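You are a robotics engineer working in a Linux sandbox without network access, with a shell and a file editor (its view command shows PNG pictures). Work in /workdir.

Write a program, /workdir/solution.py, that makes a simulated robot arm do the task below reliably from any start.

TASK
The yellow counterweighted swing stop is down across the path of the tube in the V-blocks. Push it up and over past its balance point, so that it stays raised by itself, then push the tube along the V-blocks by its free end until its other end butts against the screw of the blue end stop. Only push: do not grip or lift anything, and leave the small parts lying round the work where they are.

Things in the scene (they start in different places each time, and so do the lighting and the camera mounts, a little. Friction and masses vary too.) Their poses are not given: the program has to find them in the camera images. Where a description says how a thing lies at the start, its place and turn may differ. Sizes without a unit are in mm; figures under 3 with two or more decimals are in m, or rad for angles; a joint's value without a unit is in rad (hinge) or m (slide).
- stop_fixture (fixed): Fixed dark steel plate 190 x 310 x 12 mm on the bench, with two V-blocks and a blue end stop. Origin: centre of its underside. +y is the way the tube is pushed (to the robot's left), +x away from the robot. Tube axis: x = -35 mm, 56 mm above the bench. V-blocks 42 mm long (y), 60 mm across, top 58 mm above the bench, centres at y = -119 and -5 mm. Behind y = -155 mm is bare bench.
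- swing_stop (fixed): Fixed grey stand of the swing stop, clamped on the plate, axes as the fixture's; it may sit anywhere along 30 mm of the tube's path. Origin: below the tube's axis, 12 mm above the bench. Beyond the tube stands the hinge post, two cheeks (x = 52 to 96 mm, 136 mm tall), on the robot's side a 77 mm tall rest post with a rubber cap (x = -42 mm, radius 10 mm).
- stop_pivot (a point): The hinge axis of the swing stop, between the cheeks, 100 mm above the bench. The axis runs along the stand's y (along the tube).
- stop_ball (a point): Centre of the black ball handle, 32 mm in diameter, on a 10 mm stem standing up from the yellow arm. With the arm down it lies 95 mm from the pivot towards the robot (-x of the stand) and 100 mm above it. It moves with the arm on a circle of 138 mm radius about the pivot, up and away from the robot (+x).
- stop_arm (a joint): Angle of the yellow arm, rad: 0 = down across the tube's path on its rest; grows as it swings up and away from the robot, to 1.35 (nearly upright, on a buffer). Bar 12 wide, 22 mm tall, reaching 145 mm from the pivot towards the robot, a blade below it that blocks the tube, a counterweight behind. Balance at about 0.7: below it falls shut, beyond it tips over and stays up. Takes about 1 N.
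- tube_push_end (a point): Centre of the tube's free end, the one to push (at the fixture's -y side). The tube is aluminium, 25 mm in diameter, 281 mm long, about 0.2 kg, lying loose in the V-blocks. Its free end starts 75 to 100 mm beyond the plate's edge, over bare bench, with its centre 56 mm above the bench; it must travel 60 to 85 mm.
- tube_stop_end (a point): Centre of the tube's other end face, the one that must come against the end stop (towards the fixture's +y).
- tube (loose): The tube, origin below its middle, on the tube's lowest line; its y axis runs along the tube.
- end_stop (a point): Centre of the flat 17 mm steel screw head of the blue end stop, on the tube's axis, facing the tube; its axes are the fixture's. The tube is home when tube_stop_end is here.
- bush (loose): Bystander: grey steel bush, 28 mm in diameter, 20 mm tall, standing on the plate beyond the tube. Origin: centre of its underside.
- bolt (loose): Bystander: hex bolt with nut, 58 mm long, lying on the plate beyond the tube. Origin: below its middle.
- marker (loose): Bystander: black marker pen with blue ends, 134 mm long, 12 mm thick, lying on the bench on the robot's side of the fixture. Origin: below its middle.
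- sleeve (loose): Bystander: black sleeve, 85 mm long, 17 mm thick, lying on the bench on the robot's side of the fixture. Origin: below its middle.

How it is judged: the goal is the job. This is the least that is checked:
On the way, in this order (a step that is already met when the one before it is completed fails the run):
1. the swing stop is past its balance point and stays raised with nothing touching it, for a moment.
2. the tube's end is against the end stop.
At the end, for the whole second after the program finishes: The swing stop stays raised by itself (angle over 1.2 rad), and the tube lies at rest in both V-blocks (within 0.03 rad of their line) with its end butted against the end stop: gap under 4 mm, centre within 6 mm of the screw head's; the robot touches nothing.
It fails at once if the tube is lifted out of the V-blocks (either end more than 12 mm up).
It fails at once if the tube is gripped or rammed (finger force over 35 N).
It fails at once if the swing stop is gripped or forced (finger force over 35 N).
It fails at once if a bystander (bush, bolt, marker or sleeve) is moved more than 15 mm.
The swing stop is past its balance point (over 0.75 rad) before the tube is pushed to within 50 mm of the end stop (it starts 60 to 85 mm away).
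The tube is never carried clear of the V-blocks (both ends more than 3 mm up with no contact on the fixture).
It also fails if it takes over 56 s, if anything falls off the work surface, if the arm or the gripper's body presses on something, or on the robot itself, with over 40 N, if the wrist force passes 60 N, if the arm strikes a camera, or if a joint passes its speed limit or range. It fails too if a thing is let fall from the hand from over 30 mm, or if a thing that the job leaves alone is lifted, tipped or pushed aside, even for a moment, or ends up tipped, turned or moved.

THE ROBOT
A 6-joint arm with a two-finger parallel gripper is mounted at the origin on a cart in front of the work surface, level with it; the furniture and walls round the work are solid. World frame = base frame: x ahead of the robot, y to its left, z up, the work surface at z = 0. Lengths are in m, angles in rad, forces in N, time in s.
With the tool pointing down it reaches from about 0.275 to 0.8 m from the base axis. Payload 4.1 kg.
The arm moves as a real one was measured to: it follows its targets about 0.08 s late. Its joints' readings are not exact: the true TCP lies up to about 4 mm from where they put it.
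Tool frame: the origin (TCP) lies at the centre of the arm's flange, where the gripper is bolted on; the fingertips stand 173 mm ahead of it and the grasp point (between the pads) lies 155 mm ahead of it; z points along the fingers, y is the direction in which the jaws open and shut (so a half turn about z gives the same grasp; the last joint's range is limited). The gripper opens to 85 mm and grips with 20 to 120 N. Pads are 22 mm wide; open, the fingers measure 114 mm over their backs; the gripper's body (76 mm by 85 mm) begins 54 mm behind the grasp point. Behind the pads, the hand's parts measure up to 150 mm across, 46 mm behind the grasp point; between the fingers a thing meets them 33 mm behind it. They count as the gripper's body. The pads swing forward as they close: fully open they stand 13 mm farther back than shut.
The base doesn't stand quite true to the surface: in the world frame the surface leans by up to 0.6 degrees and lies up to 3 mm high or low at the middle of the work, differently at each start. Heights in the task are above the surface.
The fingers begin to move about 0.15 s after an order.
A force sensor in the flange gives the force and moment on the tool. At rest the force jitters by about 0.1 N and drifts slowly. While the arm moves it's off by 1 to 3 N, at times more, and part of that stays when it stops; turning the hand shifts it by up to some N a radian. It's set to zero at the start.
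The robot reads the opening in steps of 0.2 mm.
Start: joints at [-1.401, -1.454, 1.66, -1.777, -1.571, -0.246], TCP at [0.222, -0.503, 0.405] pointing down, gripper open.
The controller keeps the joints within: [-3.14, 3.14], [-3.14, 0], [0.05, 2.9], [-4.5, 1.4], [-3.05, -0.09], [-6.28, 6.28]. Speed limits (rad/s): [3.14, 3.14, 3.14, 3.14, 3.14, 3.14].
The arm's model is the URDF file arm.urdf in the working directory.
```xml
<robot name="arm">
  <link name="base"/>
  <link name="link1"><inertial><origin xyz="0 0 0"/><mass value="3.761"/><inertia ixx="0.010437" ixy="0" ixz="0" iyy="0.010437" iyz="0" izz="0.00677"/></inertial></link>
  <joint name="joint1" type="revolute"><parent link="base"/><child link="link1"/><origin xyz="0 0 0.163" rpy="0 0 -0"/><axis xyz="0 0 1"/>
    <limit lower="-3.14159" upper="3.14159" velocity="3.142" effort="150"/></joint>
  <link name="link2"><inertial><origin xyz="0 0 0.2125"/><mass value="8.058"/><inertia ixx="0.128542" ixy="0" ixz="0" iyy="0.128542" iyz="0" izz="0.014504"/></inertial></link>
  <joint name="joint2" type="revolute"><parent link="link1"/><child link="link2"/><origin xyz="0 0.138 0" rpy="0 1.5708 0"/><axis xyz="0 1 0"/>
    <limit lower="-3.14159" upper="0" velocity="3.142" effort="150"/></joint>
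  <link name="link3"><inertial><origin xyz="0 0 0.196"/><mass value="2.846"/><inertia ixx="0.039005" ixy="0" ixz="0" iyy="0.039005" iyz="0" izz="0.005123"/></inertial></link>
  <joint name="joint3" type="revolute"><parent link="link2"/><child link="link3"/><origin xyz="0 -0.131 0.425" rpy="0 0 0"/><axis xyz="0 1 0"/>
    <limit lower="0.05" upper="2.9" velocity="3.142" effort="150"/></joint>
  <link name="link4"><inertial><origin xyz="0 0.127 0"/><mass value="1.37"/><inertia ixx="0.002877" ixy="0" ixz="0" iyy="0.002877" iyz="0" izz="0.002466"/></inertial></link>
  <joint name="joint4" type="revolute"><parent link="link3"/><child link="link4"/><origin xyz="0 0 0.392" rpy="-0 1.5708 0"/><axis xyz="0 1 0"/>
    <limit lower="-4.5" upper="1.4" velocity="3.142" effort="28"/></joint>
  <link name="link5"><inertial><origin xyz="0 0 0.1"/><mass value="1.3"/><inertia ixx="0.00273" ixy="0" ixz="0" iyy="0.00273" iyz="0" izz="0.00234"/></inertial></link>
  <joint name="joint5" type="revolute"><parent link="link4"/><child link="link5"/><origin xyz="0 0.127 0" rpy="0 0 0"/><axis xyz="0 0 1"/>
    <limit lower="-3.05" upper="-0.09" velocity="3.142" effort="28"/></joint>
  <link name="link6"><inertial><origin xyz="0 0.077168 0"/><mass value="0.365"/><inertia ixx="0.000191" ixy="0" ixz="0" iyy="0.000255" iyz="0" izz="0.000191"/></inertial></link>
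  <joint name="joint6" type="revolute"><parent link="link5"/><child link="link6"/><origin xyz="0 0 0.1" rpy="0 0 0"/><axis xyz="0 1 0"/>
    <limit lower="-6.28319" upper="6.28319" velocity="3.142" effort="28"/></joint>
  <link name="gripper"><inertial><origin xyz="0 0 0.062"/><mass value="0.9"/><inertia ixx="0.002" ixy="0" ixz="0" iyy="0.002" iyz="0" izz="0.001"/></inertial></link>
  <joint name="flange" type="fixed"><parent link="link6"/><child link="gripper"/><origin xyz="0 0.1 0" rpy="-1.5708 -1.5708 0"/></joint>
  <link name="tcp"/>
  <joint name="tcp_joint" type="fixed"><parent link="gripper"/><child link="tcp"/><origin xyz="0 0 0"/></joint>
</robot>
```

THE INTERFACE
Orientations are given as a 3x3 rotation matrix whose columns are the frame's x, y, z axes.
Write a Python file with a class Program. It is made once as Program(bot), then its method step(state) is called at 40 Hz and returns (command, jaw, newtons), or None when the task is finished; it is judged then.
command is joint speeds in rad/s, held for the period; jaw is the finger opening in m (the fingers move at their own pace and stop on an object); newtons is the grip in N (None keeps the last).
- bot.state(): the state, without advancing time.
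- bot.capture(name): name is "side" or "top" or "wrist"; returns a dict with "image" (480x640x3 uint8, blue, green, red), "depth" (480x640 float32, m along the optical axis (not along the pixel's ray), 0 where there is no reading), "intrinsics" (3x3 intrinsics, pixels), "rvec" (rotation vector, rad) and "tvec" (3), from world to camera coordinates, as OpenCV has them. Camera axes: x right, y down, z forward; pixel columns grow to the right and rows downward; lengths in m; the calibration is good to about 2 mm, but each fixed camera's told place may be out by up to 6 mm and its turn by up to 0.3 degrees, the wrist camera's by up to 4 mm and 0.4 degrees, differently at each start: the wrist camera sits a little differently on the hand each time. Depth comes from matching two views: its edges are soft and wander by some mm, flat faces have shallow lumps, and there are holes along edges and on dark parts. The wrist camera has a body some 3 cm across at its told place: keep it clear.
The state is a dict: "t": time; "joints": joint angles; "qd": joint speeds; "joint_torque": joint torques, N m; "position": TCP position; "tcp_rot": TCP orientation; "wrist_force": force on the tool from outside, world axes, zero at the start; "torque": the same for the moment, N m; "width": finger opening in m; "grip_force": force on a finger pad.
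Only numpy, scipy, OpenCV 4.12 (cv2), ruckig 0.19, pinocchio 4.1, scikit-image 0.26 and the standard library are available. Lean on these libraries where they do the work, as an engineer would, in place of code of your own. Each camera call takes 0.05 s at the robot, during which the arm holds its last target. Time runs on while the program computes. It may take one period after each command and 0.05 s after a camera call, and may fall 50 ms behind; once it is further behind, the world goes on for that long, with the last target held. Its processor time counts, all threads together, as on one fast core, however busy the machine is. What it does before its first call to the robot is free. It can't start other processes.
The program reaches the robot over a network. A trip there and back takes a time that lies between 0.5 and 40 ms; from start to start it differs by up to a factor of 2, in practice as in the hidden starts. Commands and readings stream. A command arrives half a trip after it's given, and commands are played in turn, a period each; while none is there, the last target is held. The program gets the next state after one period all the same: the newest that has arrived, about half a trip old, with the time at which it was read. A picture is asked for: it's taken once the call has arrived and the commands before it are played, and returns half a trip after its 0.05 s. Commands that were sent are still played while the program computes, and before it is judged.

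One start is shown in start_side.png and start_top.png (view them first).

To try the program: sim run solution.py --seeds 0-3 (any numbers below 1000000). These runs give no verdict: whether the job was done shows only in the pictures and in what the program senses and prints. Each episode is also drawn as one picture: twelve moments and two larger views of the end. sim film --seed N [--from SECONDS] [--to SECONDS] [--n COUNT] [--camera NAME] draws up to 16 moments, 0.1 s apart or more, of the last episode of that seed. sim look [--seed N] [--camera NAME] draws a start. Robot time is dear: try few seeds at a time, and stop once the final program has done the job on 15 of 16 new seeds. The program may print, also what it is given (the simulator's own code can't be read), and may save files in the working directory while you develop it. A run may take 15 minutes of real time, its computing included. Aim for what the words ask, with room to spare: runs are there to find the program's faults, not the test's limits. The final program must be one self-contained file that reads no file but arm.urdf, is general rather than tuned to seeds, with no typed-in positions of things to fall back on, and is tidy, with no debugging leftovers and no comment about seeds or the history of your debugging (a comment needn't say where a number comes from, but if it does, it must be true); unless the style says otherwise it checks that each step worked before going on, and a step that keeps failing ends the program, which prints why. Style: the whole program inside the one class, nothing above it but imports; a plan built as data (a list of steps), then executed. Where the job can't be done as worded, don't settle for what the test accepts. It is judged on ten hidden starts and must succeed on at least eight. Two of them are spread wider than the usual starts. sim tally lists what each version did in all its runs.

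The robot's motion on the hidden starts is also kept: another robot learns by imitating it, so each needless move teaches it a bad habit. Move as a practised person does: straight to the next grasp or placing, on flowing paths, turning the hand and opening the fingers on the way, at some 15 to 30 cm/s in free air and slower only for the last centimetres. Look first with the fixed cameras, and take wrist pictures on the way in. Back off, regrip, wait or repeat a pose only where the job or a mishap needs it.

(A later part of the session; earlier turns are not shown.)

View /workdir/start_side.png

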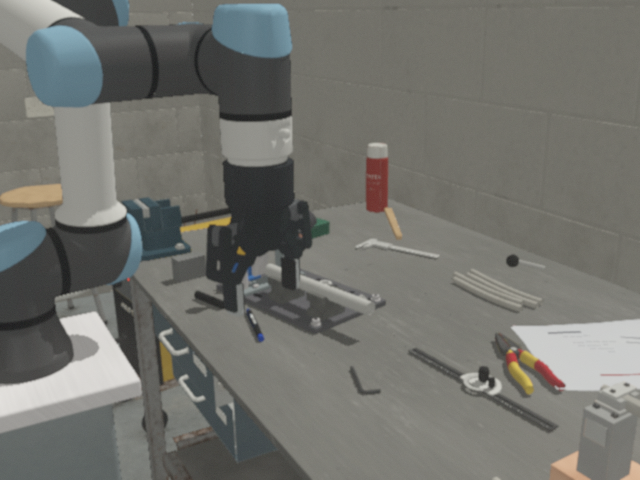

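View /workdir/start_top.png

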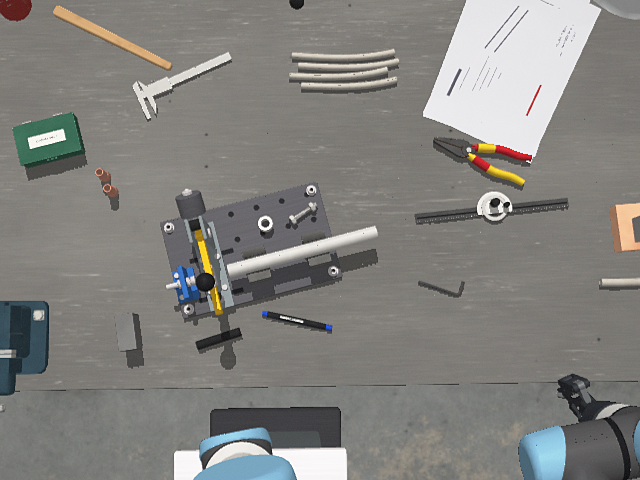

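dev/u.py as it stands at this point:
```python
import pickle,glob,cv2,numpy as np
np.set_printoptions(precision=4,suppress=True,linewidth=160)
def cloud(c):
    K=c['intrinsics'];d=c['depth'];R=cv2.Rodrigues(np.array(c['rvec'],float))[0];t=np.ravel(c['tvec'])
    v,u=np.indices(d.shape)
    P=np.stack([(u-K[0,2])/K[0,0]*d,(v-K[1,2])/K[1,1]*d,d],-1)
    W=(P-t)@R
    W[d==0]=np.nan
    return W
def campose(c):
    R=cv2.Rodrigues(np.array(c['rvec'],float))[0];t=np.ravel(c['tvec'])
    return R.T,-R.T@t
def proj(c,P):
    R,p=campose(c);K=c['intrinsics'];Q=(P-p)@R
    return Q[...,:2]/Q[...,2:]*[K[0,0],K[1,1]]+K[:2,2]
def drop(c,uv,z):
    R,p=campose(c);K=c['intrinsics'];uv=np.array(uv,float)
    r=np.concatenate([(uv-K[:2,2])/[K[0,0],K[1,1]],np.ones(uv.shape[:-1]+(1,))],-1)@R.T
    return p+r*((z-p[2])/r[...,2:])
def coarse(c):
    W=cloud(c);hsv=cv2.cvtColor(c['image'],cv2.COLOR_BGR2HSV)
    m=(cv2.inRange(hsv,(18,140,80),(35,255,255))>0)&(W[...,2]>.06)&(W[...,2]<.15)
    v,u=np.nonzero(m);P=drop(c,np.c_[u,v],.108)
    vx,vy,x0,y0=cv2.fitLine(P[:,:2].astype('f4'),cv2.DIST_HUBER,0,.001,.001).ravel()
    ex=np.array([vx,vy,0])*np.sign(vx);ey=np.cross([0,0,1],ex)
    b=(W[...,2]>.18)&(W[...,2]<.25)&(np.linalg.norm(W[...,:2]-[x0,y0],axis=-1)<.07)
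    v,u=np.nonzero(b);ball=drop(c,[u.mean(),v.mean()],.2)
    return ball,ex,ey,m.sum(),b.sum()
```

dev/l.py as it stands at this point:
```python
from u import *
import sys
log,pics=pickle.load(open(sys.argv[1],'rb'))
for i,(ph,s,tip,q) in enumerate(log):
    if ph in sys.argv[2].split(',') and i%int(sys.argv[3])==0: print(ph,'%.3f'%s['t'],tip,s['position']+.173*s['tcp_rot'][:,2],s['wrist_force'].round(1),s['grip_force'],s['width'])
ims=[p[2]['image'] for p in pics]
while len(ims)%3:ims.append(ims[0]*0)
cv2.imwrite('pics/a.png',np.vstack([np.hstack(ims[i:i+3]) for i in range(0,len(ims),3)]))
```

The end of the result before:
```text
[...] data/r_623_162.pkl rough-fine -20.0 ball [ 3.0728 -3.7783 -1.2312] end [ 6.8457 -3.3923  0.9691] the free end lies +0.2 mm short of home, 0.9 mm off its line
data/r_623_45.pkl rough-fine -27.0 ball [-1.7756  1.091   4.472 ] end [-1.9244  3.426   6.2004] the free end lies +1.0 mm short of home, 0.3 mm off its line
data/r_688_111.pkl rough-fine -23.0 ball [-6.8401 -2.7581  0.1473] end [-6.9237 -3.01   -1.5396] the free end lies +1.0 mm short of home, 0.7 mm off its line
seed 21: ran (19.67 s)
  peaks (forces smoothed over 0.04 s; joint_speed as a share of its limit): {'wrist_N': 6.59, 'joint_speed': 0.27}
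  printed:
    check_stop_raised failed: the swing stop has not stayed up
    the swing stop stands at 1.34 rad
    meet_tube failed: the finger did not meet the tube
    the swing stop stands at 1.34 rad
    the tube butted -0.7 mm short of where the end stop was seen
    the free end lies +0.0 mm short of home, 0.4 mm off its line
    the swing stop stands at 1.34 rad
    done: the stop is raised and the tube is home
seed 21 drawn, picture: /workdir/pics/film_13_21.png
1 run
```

```bash
cd /workdir; awk 'length>100' solution.py; sed -n 1,260p solution.py; sim run solution.py --seeds 100-107
```

```text
from contextlib import suppress

import cv2
import numpy as np
import pinocchio as pin
from scipy.interpolate import BSpline, CubicHermiteSpline
from scipy.optimize import least_squares
from scipy.spatial.transform import Rotation


class Program:
    """Tips the swing stop over by its ball, then pushes the tube home, with the fingers shut.

    Paths are those of the point between the fingertips. Offsets are in the fixture's axes:
    x away from the robot, y the way the tube goes, z up.
    """

    PERIOD = 0.025
    TRIES = 3

    # The hand
    TIP = 0.173                 # flange to fingertips
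    PAD_SIDE = 0.011            # centre line to the pads' side, which pushes the ball
    FINGER_BACK = 0.014         # centre line to a finger's back, which pushes the tube
    GRIP = 20.0

    # The swing stop
    BALL_RADIUS = 0.016
    BALL_DOWN = np.array([-0.095, 0.0, 0.100])      # from the pivot
    PIVOT_HEIGHT = 0.100
    BAR_TOP = 0.111
    RAISED, RAISED_AT_LEAST = 1.35, 1.2

    # The tube and the end stop
    TUBE_RADIUS, TUBE_LENGTH, TUBE_HEIGHT = 0.0125, 0.281, 0.056
    FOOT_HEIGHT = 0.014         # front edge of the end stop's blue foot
    SCREW_PROUD = 0.003         # of the screw head, ahead of that edge
    HOME_TOLERANCE = 0.004

    # Motion
    FREE, LEAVING, LOOKING = 0.28, 0.20, 0.16                           # speeds in the air
    TOUCHING, SWINGING, SLIDING, CREEPING = 0.05, 0.13, 0.08, 0.012     # speeds in contact
    ACCELERATION = 0.7
    BALL_LEAN, TUBE_LEAN = 0.35, 0.10       # the fingertips lead the hand by these angles
    TIP_BELOW_AXIS = 0.012
    CREEP = 0.005               # the last of the tube's travel, which is made at a creep
    OVERRUN = 0.010             # how far the creep goes on beyond where the end stop was seen

    # Forces
    TOUCHED, BUTTED, JAMMED = 0.05, 2.0, 6.0    # on a finger
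    WRIST_RISE = 12.0

    class Failed(Exception):
        """A step did not work; the message says why."""

    def __init__(self, bot):
        self.bot = bot
        self.model = pin.buildModelFromUrdf("arm.urdf")
        self.data = self.model.createData()
        self.tcp = self.model.getFrameId("tcp")

        self.state = bot.state()
        self.joints = np.array(self.state["joints"], float)     # joints, tip, rot: as commanded
        self.tip, self.rot = self.measured_tip(), np.array(self.state["tcp_rot"])
        self.velocity = np.zeros(3)

        self.axes = None        # the fixture's
        self.top = {}           # places as the top camera has them
        self.ball = self.free_end = self.home = None            # places the hand works to

        # Each step, and the step to take up again if it fails.
        self.plan = [
            (self.find_work, self.find_work),
            (self.reach_for_ball, self.reach_for_ball),
            (self.sight_ball, self.reach_for_ball),
            (self.swing_stop_over, self.reach_for_ball),
            (self.reach_for_tube, self.reach_for_tube),
            (self.check_stop_raised, self.reach_for_ball),
            (self.sight_tube, self.reach_for_tube),
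            (self.meet_tube, self.reach_for_tube),
            (self.push_tube_home, self.reach_for_tube),
            (self.withdraw, self.withdraw),
            (self.check_tube_home, self.reach_for_tube),
            (self.check_stop_raised, self.reach_for_ball),
        ]
        self.commands = self.execute()

    def step(self, state):
        self.state = state
        return next(self.commands, None)

    def execute(self):
        """Runs the plan. Steps that move are generators of commands; steps that look are not."""
        steps = [step for step, _ in self.plan]
        failures = [0] * len(steps)
        index = 0
        while index < len(steps):
            step, again = self.plan[index]
            try:
                yield from step() or ()
                index += 1
            except self.Failed as reason:
                print(f"{step.__name__} failed: {reason}")
                failures[index] += 1
                if self.axes is not None:
                    with suppress(self.Failed):
                        yield from self.back_off()
                if failures[index] == self.TRIES:
                    print(f"giving up: {step.__name__} failed {self.TRIES} times")
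                    return
                index = steps.index(again)
        print("done: the stop is raised and the tube is home")

    # ------------------------------------------------------------------ steps

    def find_work(self):
        """Finds the yellow bar, its ball and the tube with the top camera."""
        picture = self.bot.capture("top")
        height = self.heights(picture)
        bar, bar_yaw = self.find_bar(picture, height)
        ball = self.find_ball(picture, height, self.PIVOT_HEIGHT + self.BALL_DOWN[2], bar, 0.06)
        if ball is None:
            raise self.Failed("no ball in view over the yellow bar")
        grey = np.log1p(np.float32(cv2.cvtColor(picture["image"], cv2.COLOR_BGR2GRAY)))
        axes, point = self.find_tube_line(picture, grey, ball, bar_yaw)
        self.free_end = self.find_free_end(picture, grey, height, axes, point)
        self.axes, self.ball = axes, ball
        self.top = {"ball": ball, "stop_end": self.at(self.free_end, 0, self.TUBE_LENGTH, 0)}

    def reach_for_ball(self):
        hand = self.hand(lean_x=self.BALL_LEAN)
        yield from self.glide([(self.at(self.ball, -0.07, -0.200, 0.025), hand, self.FREE),
                               (self.at(self.ball, -0.07, -0.065, 0.005), hand, self.FREE)],
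                              end_speed=self.LOOKING)

    def sight_ball(self):
        """Fits a sphere to the wrist camera's depth round the ball."""
        points = self.wrist_points(self.ball)
        points = points[(np.linalg.norm(points, axis=1) < 0.04) & (points[:, 2] > -0.01)]
        centre, _ = self.fit_round(points, self.BALL_RADIUS, "the ball")
        self.ball = self.at(self.ball, *centre)

    def swing_stop_over(self):
        """Pushes the ball past the balance point, then leaves before the bar swings up behind."""
        first, hand = self.on_ball(0.0)
        path = [(self.at(first, -0.040, -0.012, -0.002), hand, self.LOOKING),
                (self.at(first, -0.014, 0.0, -0.007), hand, self.TOUCHING)]
        for angle in np.linspace(0.0, 0.9, 7):
            last, hand = self.on_ball(angle)
            path.append((last, hand, np.interp(angle, [0.0, 0.3], [self.TOUCHING, self.SWINGING])))
        path += [(self.at(last, 0.028, -0.004, 0.009), hand, self.FREE),
                 (self.at(last, 0.040, -0.045, 0.018), hand, self.FREE)]
        if (yield from self.glide(path, self.LEAVING, until=self.feels(self.JAMMED))):
            raise self.Failed("the swing stop resists")

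    def reach_for_tube(self):
        hand = self.hand(lean_y=self.TUBE_LEAN)
        yield from self.glide([(self.at(self.free_end, 0, -0.030, 0.085), hand, self.FREE),
                               (self.at(self.free_end, 0, -0.048, 0.042), hand, self.FREE)],
                              end_speed=self.TOUCHING)

    def check_stop_raised(self):
        """Reads the stop's angle off its ball; with the stop up, the end stop is in view too."""
        picture = self.bot.capture("top")
        pivot = self.at(self.top["ball"], *-self.BALL_DOWN)
        expected = self.at(pivot, *self.ball_from_pivot(self.RAISED))
        ball = self.find_ball(picture, self.heights(picture), expected[2], expected, 0.035)
        if ball is None:
            raise self.Failed("the swing stop has not stayed up")
        x, _, z = (ball - pivot) @ self.axes
        angle = np.arctan2(x, z) - np.arctan2(self.BALL_DOWN[0], self.BALL_DOWN[2])
        print(f"the swing stop stands at {angle:.2f} rad")
        if angle < self.RAISED_AT_LEAST:
            raise self.Failed("the swing stop is not fully up")
        if "screw" not in self.top:
            self.top["screw"] = self.find_screw(picture)

    def sight_tube(self):
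        """Measures the free end, and works out where that end will lie when the tube is home.

        A shadow can mislead the top camera about the tube's ends, so the gap it saw is held close
        to a second figure, which ties the two cameras together by the ball.
        """
        self.free_end = self.measure_free_end(self.free_end)
        if self.home is None:
            along, screw = self.axes[:, 1], self.top["screw"]
            gap = (screw - self.top["stop_end"]) @ along
            second = (screw - self.top["ball"] + self.ball - self.free_end) @ along
            second -= self.TUBE_LENGTH
            self.home = self.free_end + np.clip(gap, second - 0.003, second + 0.003) * along

    def meet_tube(self):
        """Hooks down behind the free end and comes up to it until a finger feels it."""
        speed = self.TOUCHING if self.travel_left() > 0.03 else self.CREEPING
        path = [(self.behind_tube(-0.040, lift=0.008), self.rot, self.LOOKING),
                (self.behind_tube(-0.022), self.rot, self.LOOKING)]
        path += [(self.behind_tube(advance), self.rot, speed) for advance in (-0.009, 0.0, 0.015)]
        if not (yield from self.glide(path, speed, until=self.feels(self.TOUCHED))):
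            raise self.Failed("the finger did not meet the tube")

    def push_tube_home(self):
        """Slides the tube along, creeping over the last of the way until it butts."""
        along = self.axes[:, 1]
        goal = self.measured_tip() + self.travel_left() * along
        ahead = (goal - self.tip) @ along
        creep_from = self.tip + (ahead - self.CREEP) * along
        give_up_at = self.tip + (ahead + self.OVERRUN) * along
        butted = self.feels(self.BUTTED)
        if ahead > 2 * self.CREEP:
            yield from self.glide([(creep_from, self.rot, self.SLIDING)], self.CREEPING, butted)
        stopped = yield from self.glide([(give_up_at, self.rot, self.CREEPING)], 0.0, butted)
        short = (goal - self.measured_tip()) @ along
        self.free_end = self.home - short * along
        if not stopped:
            raise self.Failed("the tube did not meet the end stop")
        print(f"the tube butted {short * 1000:+.1f} mm short of where the end stop was seen")
        if short > self.HOME_TOLERANCE:
            raise self.Failed("the tube is blocked short of the end stop")

    def withdraw(self):
        self.velocity = np.zeros(3)
        yield from self.glide([(self.at(self.tip, 0, -0.020, 0.0), self.rot, self.FREE),
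                               (self.at(self.tip, 0, -0.028, 0.050), self.rot, self.FREE)])

    def check_tube_home(self):
        self.free_end = self.measure_free_end(self.home)
        x, y, z = (self.home - self.free_end) @ self.axes
        print(f"the free end lies {y * 1000:+.1f} mm short of home, "
              f"{np.hypot(x, z) * 1000:.1f} mm off its line")
        if y > self.HOME_TOLERANCE or np.hypot(x, z) > self.TUBE_RADIUS / 2:
            raise self.Failed("the tube does not lie at home")

    def back_off(self):
        """After a failed step: away from whatever the finger was pushing, and up."""
        heading = self.velocity * [1, 1, 0]
        back = self.tip - 0.02 * heading / max(np.linalg.norm(heading), 1e-6)
        self.velocity = np.zeros(3)
        yield from self.glide([(back, self.rot, self.LOOKING),
                               (back + [0, 0, 0.06], self.rot, self.LOOKING)])

    # --------------------------------------------------------------- geometry

    def at(self, origin, x, y, z):
        return origin + self.axes @ (x, y, z)

    def hand(self, lean_x=0.0, lean_y=0.0):
        """The hand pointing down, camera away from the robot, fingertips leading along x or y."""
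        lean = Rotation.from_rotvec([lean_y, -lean_x, 0]).as_matrix()
        return self.axes @ lean @ np.diag([1.0, -1.0, -1.0])

    def ball_from_pivot(self, angle):
        return Rotation.from_rotvec([0, angle, 0]).apply(self.BALL_DOWN)

    def on_ball(self, angle):
        """The fingertips' place and the hand's turn for pushing the ball at this stop angle.

        A level push on the lowered ball points so nearly at the hinge that the pads' friction
        locks it. So the hand starts leaning back, and straightens as the ball rises, while the
        fingertips draw up the ball to keep clear of its stem.
        """
seed 100: ran (10.72 s)
  peaks (forces smoothed over 0.04 s; joint_speed as a share of its limit): {'wrist_N': 6.98, 'joint_speed': 0.34}
  printed:
    the swing stop stands at 1.36 rad
    the tube butted +0.8 mm short of where the end stop was seen
    the free end lies +0.6 mm short of home, 0.2 mm off its line
    the swing stop stands at 1.36 rad
    done: the stop is raised and the tube is home
seed 101: ran (10.87 s)
  peaks (forces smoothed over 0.04 s; joint_speed as a share of its limit): {'wrist_N': 5.84, 'joint_speed': 0.25}
  printed:
    the swing stop stands at 1.35 rad
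    the tube butted +0.1 mm short of where the end stop was seen
    the free end lies -0.4 mm short of home, 0.3 mm off its line
    the swing stop stands at 1.35 rad
    done: the stop is raised and the tube is home
seed 102: ran (10.32 s)
  peaks (forces smoothed over 0.04 s; joint_speed as a share of its limit): {'wrist_N': 6.6, 'joint_speed': 0.27}
  printed:
    the swing stop stands at 1.36 rad
    the tube butted +2.9 mm short of where the end stop was seen
    the free end lies +3.4 mm short of home, 0.4 mm off its line
    the swing stop stands at 1.36 rad
    done: the stop is raised and the tube is home
seed 103: ran (10.22 s)
  peaks (forces smoothed over 0.04 s; joint_speed as a share of its limit): {'wrist_N': 5.08, 'joint_speed': 0.26}
  printed:
    the swing stop stands at 1.35 rad
    the tube butted +0.6 mm short of where the end stop was seen
    the free end lies +0.7 mm short of home, 0.2 mm off its line
    the swing stop stands at 1.36 rad
    done: the stop is raised and the tube is home
seed 104: ran (10.85 s)
  peaks (forces smoothed over 0.04 s; joint_speed as a share of its limit): {'wrist_N': 5.5, 'joint_speed': 0.28}
  printed:
    the swing stop stands at 1.36 rad
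    the tube butted +1.0 mm short of where the end stop was seen
    the free end lies -0.6 mm short of home, 0.3 mm off its line
    the swing stop stands at 1.34 rad
    done: the stop is raised and the tube is home
seed 105: ran (10.64 s)
  peaks (forces smoothed over 0.04 s; joint_speed as a share of its limit): {'wrist_N': 6.11, 'joint_speed': 0.27}
  printed:
    the swing stop stands at 1.36 rad
    the tube butted +2.2 mm short of where the end stop was seen
    the free end lies +1.6 mm short of home, 0.4 mm off its line
    the swing stop stands at 1.36 rad
    done: the stop is raised and the tube is home
seed 106: ran (10.75 s)
  peaks (forces smoothed over 0.04 s; joint_speed as a share of its limit): {'wrist_N': 6.89, 'joint_speed': 0.27}
  printed:
    the swing stop stands at 1.35 rad
    the tube butted +3.5 mm short of where the end stop was seen
    the free end lies +0.1 mm short of home, 0.5 mm off its line
    the swing stop stands at 1.35 rad
    done: the stop is raised and the tube is home
seed 107: ran (10.07 s)
  peaks (forces smoothed over 0.04 s; joint_speed as a share of its limit): {'wrist_N': 5.67, 'joint_speed': 0.24}
  printed:
    the swing stop stands at 1.34 rad
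    the tube butted +3.0 mm short of where the end stop was seen
    the free end lies +1.0 mm short of home, 0.3 mm off its line
    the swing stop stands at 1.33 rad
    done: the stop is raised and the tube is home
seed 100 drawn, picture: /workdir/pics/film_21_100.png
seed 101 drawn, picture: /workdir/pics/film_21_101.png
seed 102 drawn, picture: /workdir/pics/film_21_102.png
seed 103 drawn, picture: /workdir/pics/film_21_103.png
seed 104 drawn, picture: /workdir/pics/film_21_104.png
seed 105 drawn, picture: /workdir/pics/film_21_105.png
seed 106 drawn, picture: /workdir/pics/film_21_106.png
seed 107 drawn, picture: /workdir/pics/film_21_107.png
8 run
```

```bash
cd /workdir; mkdir -p old; cat solution.py dev/logtail.py > dev/logged.py; ls data > /tmp/before; sim run dev/logged.py --seeds 102,106 | grep -E "seed|short|top err"; cat > dev/t.py <<'E'
from u import *
import sys,io,contextlib;sys.path.insert(0,'.')
from solution import Program
class B:
    def __init__(s,st,pics):s.st=st;s.pics=list(pics)
    def state(s):return s.st
    def capture(s,n):return s.pics.pop(0)
rows=[]
for f in sys.argv[1:]:
    log,pics=pickle.load(open(f,'rb'));p=Program(B(log[0][1],[c[2] for c in pics]))
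    p.find_work();p.sight_ball();p.check_stop_raised();p.sight_tube();A=p.axes;e=p.free_end
    print(f,'gap',(p.top['screw']-p.top['stop_end'])@A[:,1],'second',(p.top['screw']-p.top['ball']+p.ball-e)@A[:,1]-.281)
    L=[l for l in log if l[0] in('meet_tube','push_tube_home','withdraw')];k=[l[0] for l in L].index('push_tube_home');j=[l[0] for l in L].index('withdraw')
    for l in L[k-5:k+6]+L[j-6:j+3]:s=l[1];print(l[0],s['t'],(1000*(s['position']+.173*s['tcp_rot'][:,2]-e)@A).round(1),round(s['grip_force'],3))
    p.check_tube_home();print('moved',(p.free_end-e)@A)
    r=[]
    for i in (0,2,5):
        X,Y=np.meshgrid(np.arange(.045,-.045,-.00025),np.arange(.13,-.02,-.00025),indexing='ij')
        c=pics[i][2];P=p.top['stop_end']+np.stack([X,Y,0*X],-1)@A.T
        im=cv2.remap(c['image'],proj(c,P).astype('f4'),None,cv2.INTER_CUBIC)
        for y in(0,(p.top['screw']-p.top['stop_end'])@A[:,1]):im[100:130,int((.13-y)/.00025)]=(0,0,255);im[230:260,int((.13-y)/.00025)]=(0,0,255)
        r.append(im)
    rows.append(np.hstack(r))
cv2.imwrite('pics/a.png',np.vstack(rows))
E
python3 dev/t.py $(ls data | grep -v -x -f /tmp/before | sed 's/^/data\//')
```

View /workdir/pics/a.png

```text
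seed 102: ran (10.32 s)
    the tube butted +2.9 mm short of where the end stop was seen
    the free end lies +3.4 mm short of home, 0.4 mm off its line
    428_21 top err [-0.00189066 -0.0046163  -0.00340684]
seed 106: ran (10.75 s)
    the tube butted +3.5 mm short of where the end stop was seen
    the free end lies +0.1 mm short of home, 0.5 mm off its line
    545_68 top err [0.00279002 0.00486457 0.0018515 ]
seed 102 drawn, picture: /workdir/pics/film_23_102.png
seed 106 drawn, picture: /workdir/pics/film_23_106.png
the swing stop stands at 1.36 rad
data/r_428_21.pkl gap 0.08170957693283465 second 0.07907527803468256
meet_tube 6.9417 [ -0.  -21.6 -12. ] 0.0
meet_tube 6.9667 [  0. -20. -12.] 0.0
meet_tube 6.9917 [  0.  -18.6 -12. ] 0.0
meet_tube 7.0167 [ -0.  -17.2 -12. ] 0.0
meet_tube 7.0417 [  0.  -15.9 -12. ] 0.0
push_tube_home 7.0667 [  0.  -14.7 -12. ] 0.412
push_tube_home 7.0917 [  0.  -13.4 -11.9] 0.761
push_tube_home 7.1167 [  0.  -12.1 -12. ] 0.516
push_tube_home 7.1417 [  0.  -10.7 -11.9] 0.435
push_tube_home 7.1667 [  0.   -9.1 -12. ] 0.391
push_tube_home 7.1917 [  0.   -7.3 -11.9] 0.367
push_tube_home 8.1667 [  0.1  62.5 -11.9] 0.41
push_tube_home 8.1917 [  0.1  62.8 -11.9] 0.419
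push_tube_home 8.2167 [  0.1  63.2 -11.9] 0.426
push_tube_home 8.2417 [  0.1  63.4 -11.8] 0.431
push_tube_home 8.2667 [  0.1  63.7 -11.9] 0.434
push_tube_home 8.2917 [  0.1  64.  -11.9] 1.704
withdraw 8.3167 [  0.1  64.1 -11.8] 2.758
withdraw 8.3417 [  0.1  64.2 -11.8] 3.745
withdraw 8.3667 [  0.1  64.2 -11.7] 3.992
the free end lies +3.4 mm short of home, 0.4 mm off its line
moved [-0.0002  0.0783  0.0003]
the swing stop stands at 1.35 rad
data/r_545_68.pkl gap 0.08406139318670681 second 0.08506884322075786
meet_tube 7.3833 [  0.  -16.5 -12. ] 0.0
meet_tube 7.4083 [  0.1 -15.2 -12. ] 0.0
meet_tube 7.4333 [  0.  -13.9 -12. ] 0.001
meet_tube 7.4583 [  0.  -12.7 -12. ] 0.0
meet_tube 7.4833 [  0.  -11.4 -11.9] 0.025
push_tube_home 7.5083 [  0.  -10.2 -12. ] 0.108
push_tube_home 7.5333 [  0.   -8.9 -12. ] 0.18
push_tube_home 7.5583 [  0.   -7.7 -12. ] 0.241
push_tube_home 7.5833 [  0.   -6.3 -12. ] 0.29
push_tube_home 7.6083 [  0.   -4.8 -11.9] 0.301
push_tube_home 7.6333 [  0.   -3.1 -11.9] 0.295
push_tube_home 8.5833 [  0.1  68.6 -11.9] 0.243
push_tube_home 8.6083 [  0.1  69.  -11.9] 0.264
push_tube_home 8.6333 [  0.1  69.4 -11.9] 0.276
push_tube_home 8.6583 [  0.1  69.7 -11.9] 0.282
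push_tube_home 8.6833 [  0.1  70.  -11.9] 0.292
push_tube_home 8.7083 [  0.1  70.2 -11.9] 1.892
withdraw 8.7333 [  0.1  70.3 -11.9] 2.731
withdraw 8.7583 [  0.1  70.4 -11.8] 3.616
withdraw 8.7833 [  0.1  70.4 -11.8] 4.147
the free end lies +0.1 mm short of home, 0.5 mm off its line
moved [-0.      0.084   0.0005]
```

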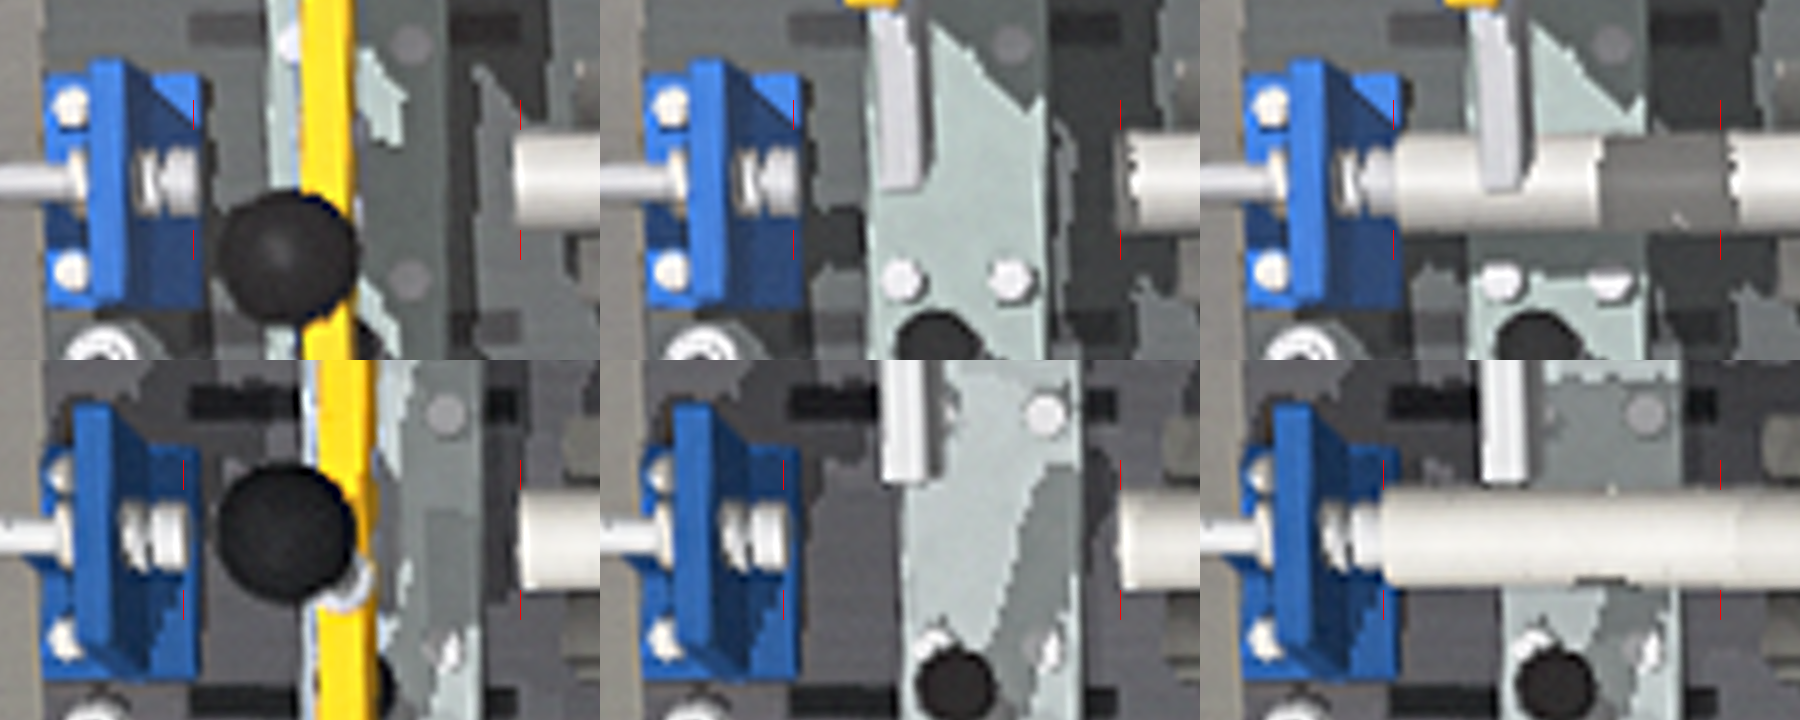

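```bash
cd /workdir; python3 - <<'E'
s=open('solution.py').read()
def rep(a,b):
    global s
    assert s.count(a)==1,a
    s=s.replace(a,b)
rep("second - 0.003, second + 0.003)","second - 0.003, second)")
rep("""        A shadow can mislead the top camera about the tube's ends, so the gap it saw is held close
        to a second figure, which ties the two cameras together by the ball.
""","""        A shadow can mislead the top camera about the tube's ends, and too long a gap would ram
        the tube, so the gap is bounded by a second figure that ties the cameras by the ball.
""")
rep('''        """Slides the tube along, creeping over the last of the way until it butts."""
        along = self.axes[:, 1]
        goal = self.measured_tip() + self.travel_left() * along
''','''        """Slides the tube along, creeping over the last of the way until it butts.

        The first tap can nudge the tube ahead unfelt, so the travel counts from where the end was
        felt or where it was seen, whichever comes first.
        """
        along = self.axes[:, 1]
        late = np.clip((self.measured_tip() - self.behind_tube(0.0)) @ along, 0.0, 0.004)
        goal = self.measured_tip() + (self.travel_left() - late) * along
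''')
rep("CREEP = 0.005 ","CREEP = 0.006 ")
rep("OVERRUN = 0.010","OVERRUN = 0.012")
rep("= 0.05, 2.0, 6.0","= 0.02, 2.0, 6.0")
open('solution.py','w').write(s)
E
sim run solution.py --seeds 200-207 | grep -v -E "printed|drawn"
```

```text
seed 200: ran (11.02 s)
  peaks (forces smoothed over 0.04 s; joint_speed as a share of its limit): {'wrist_N': 5.93, 'joint_speed': 0.26}
    the swing stop stands at 1.37 rad
    the tube butted -1.3 mm short of where the end stop was seen
    the free end lies -1.1 mm short of home, 0.3 mm off its line
    the swing stop stands at 1.33 rad
    done: the stop is raised and the tube is home
seed 201: ran (10.24 s)
  peaks (forces smoothed over 0.04 s; joint_speed as a share of its limit): {'wrist_N': 5.89, 'joint_speed': 0.23}
    the swing stop stands at 1.36 rad
    the tube butted +1.7 mm short of where the end stop was seen
    the free end lies +1.6 mm short of home, 0.3 mm off its line
    the swing stop stands at 1.35 rad
    done: the stop is raised and the tube is home
seed 202: ran (10.42 s)
  peaks (forces smoothed over 0.04 s; joint_speed as a share of its limit): {'wrist_N': 5.51, 'joint_speed': 0.28}
    the swing stop stands at 1.36 rad
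    the tube butted +1.7 mm short of where the end stop was seen
    the free end lies +0.8 mm short of home, 0.1 mm off its line
    the swing stop stands at 1.36 rad
    done: the stop is raised and the tube is home
seed 203: ran (10.82 s)
  peaks (forces smoothed over 0.04 s; joint_speed as a share of its limit): {'wrist_N': 5.73, 'joint_speed': 0.27}
    the swing stop stands at 1.34 rad
    the tube butted -0.7 mm short of where the end stop was seen
    the free end lies -0.0 mm short of home, 0.4 mm off its line
    the swing stop stands at 1.34 rad
    done: the stop is raised and the tube is home
seed 204: ran (10.47 s)
  peaks (forces smoothed over 0.04 s; joint_speed as a share of its limit): {'wrist_N': 6.13, 'joint_speed': 0.23}
    the swing stop stands at 1.36 rad
    the tube butted +1.8 mm short of where the end stop was seen
    the free end lies +1.6 mm short of home, 0.3 mm off its line
    the swing stop stands at 1.36 rad
    done: the stop is raised and the tube is home
seed 205: ran (10.64 s)
  peaks (forces smoothed over 0.04 s; joint_speed as a share of its limit): {'wrist_N': 6.55, 'joint_speed': 0.28}
    the swing stop stands at 1.36 rad
    the tube butted +1.8 mm short of where the end stop was seen
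    the free end lies +0.7 mm short of home, 0.7 mm off its line
    the swing stop stands at 1.36 rad
    done: the stop is raised and the tube is home
seed 206: ran (10.7 s)
  peaks (forces smoothed over 0.04 s; joint_speed as a share of its limit): {'wrist_N': 4.91, 'joint_speed': 0.3}
    the swing stop stands at 1.34 rad
    the tube butted +0.1 mm short of where the end stop was seen
    the free end lies +0.3 mm short of home, 0.1 mm off its line
    the swing stop stands at 1.35 rad
    done: the stop is raised and the tube is home
seed 207: ran (10.4 s)
  peaks (forces smoothed over 0.04 s; joint_speed as a share of its limit): {'wrist_N': 6.37, 'joint_speed': 0.27}
    the swing stop stands at 1.35 rad
    the tube butted +1.4 mm short of where the end stop was seen
    the free end lies -0.8 mm short of home, 0.4 mm off its line
    the swing stop stands at 1.35 rad
    done: the stop is raised and the tube is home
8 run
```

```bash
cd /workdir; sim run solution.py --seeds 208-215 | grep -v -E "printed|drawn"; sim tally; python3 -c "
import cv2,numpy as np,glob
I=[cv2.imread(glob.glob('pics/film_*_%d.png'%s)[0])[675+60:675+320,600+90:600+400] for s in range(200,216)]
I=[cv2.resize(i,None,fx=1.5,fy=1.5,interpolation=cv2.INTER_CUBIC) for i in I]
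cv2.imwrite('pics/a.png',np.vstack([np.hstack(I[i:i+4]) for i in (0,4,8,12)]))"
```

View /workdir/pics/a.png

```text
seed 208: ran (11.62 s)
  peaks (forces smoothed over 0.04 s; joint_speed as a share of its limit): {'wrist_N': 5.4, 'joint_speed': 0.29}
    the swing stop stands at 1.37 rad
    the tube butted -4.5 mm short of where the end stop was seen
    the free end lies -1.9 mm short of home, 0.4 mm off its line
    the swing stop stands at 1.38 rad
    done: the stop is raised and the tube is home
seed 209: ran (11.14 s)
  peaks (forces smoothed over 0.04 s; joint_speed as a share of its limit): {'wrist_N': 5.6, 'joint_speed': 0.25}
    the swing stop stands at 1.36 rad
    the tube butted -0.8 mm short of where the end stop was seen
    the free end lies -1.4 mm short of home, 0.4 mm off its line
    the swing stop stands at 1.35 rad
    done: the stop is raised and the tube is home
seed 210: ran (10.92 s)
  peaks (forces smoothed over 0.04 s; joint_speed as a share of its limit): {'wrist_N': 5.54, 'joint_speed': 0.24}
    the swing stop stands at 1.35 rad
    the tube butted -3.4 mm short of where the end stop was seen
    the free end lies -0.7 mm short of home, 0.7 mm off its line
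    the swing stop stands at 1.36 rad
    done: the stop is raised and the tube is home
seed 211: ran (10.77 s)
  peaks (forces smoothed over 0.04 s; joint_speed as a share of its limit): {'wrist_N': 5.82, 'joint_speed': 0.3}
    the swing stop stands at 1.33 rad
    the tube butted +0.2 mm short of where the end stop was seen
    the free end lies -0.2 mm short of home, 0.6 mm off its line
    the swing stop stands at 1.35 rad
    done: the stop is raised and the tube is home
seed 212: ran (10.5 s)
  peaks (forces smoothed over 0.04 s; joint_speed as a share of its limit): {'wrist_N': 6.46, 'joint_speed': 0.23}
    the swing stop stands at 1.35 rad
    the tube butted -0.6 mm short of where the end stop was seen
    the free end lies -0.2 mm short of home, 0.8 mm off its line
    the swing stop stands at 1.35 rad
    done: the stop is raised and the tube is home
seed 213: ran (11.02 s)
  peaks (forces smoothed over 0.04 s; joint_speed as a share of its limit): {'wrist_N': 6.16, 'joint_speed': 0.35}
    the swing stop stands at 1.36 rad
    the tube butted +0.3 mm short of where the end stop was seen
    the free end lies +1.2 mm short of home, 0.6 mm off its line
    the swing stop stands at 1.35 rad
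    done: the stop is raised and the tube is home
seed 214: ran (11.19 s)
  peaks (forces smoothed over 0.04 s; joint_speed as a share of its limit): {'wrist_N': 6.49, 'joint_speed': 0.27}
    the swing stop stands at 1.34 rad
    the tube butted -1.8 mm short of where the end stop was seen
    the free end lies -0.4 mm short of home, 0.3 mm off its line
    the swing stop stands at 1.36 rad
    done: the stop is raised and the tube is home
seed 215: ran (11.02 s)
  peaks (forces smoothed over 0.04 s; joint_speed as a share of its limit): {'wrist_N': 6.84, 'joint_speed': 0.26}
    the swing stop stands at 1.34 rad
    the tube butted -1.0 mm short of where the end stop was seen
    the free end lies -0.8 mm short of home, 0.2 mm off its line
    the swing stop stands at 1.34 rad
    done: the stop is raised and the tube is home
8 run
version 1, dev/grab.py: 4 runs, on seeds 0-3; peak wrist force 0 N, highest fall 0 mm, largest shift of a thing to be left alone 0 mm
version 2, dev/explore.py: 2 runs, on seeds 1-2; peak wrist force 62 N, highest fall 0 mm, largest shift of a thing to be left alone 0 mm
version 3, dev/logged.py: 2 runs, on seeds 2-3; peak wrist force 6 N, highest fall 0 mm, largest shift of a thing to be left alone 0 mm
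version 4, dev/logged.py: 4 runs, on seeds 20,23,25-26; peak wrist force 6 N, highest fall 0 mm, largest shift of a thing to be left alone 0 mm
version 5, dev/miss.py: 1 runs, on seeds 21; peak wrist force 7 N, highest fall 0 mm, largest shift of a thing to be left alone 0 mm
version 6, solution.py: 8 runs, on seeds 100-107; peak wrist force 7 N, highest fall 0 mm, largest shift of a thing to be left alone 0 mm
version 7, dev/logged.py: 2 runs, on seeds 102,106; peak wrist force 7 N, highest fall 0 mm, largest shift of a thing to be left alone 0 mm
version 8, solution.py as it stands: 16 runs, on seeds 200-215; peak wrist force 7 N, highest fall 0 mm, largest shift of a thing to be left alone 0 mm
```

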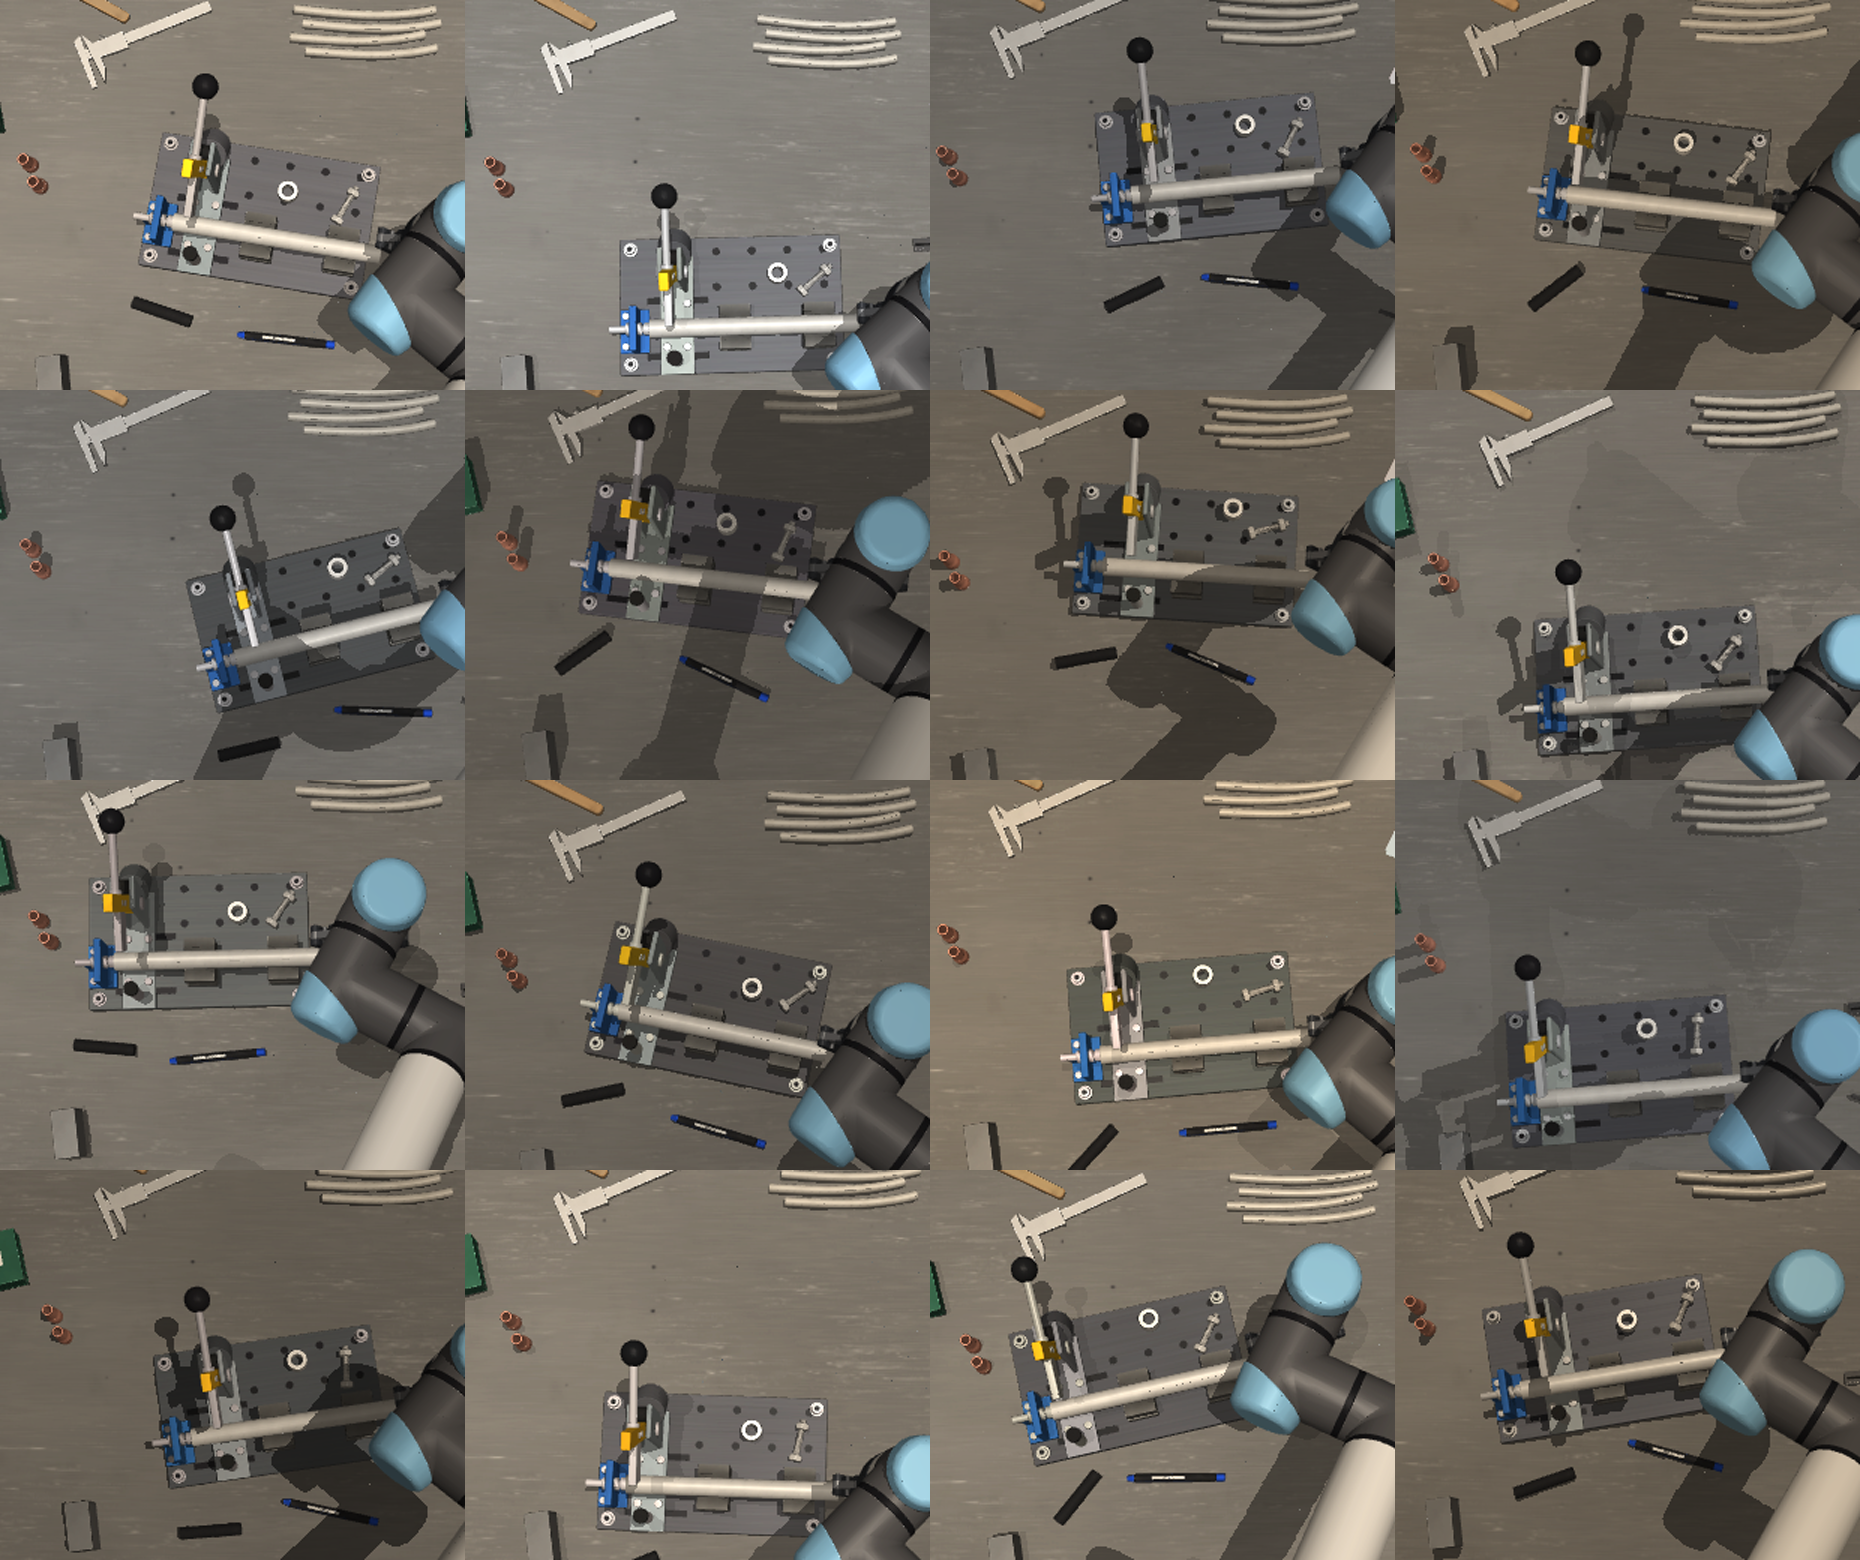

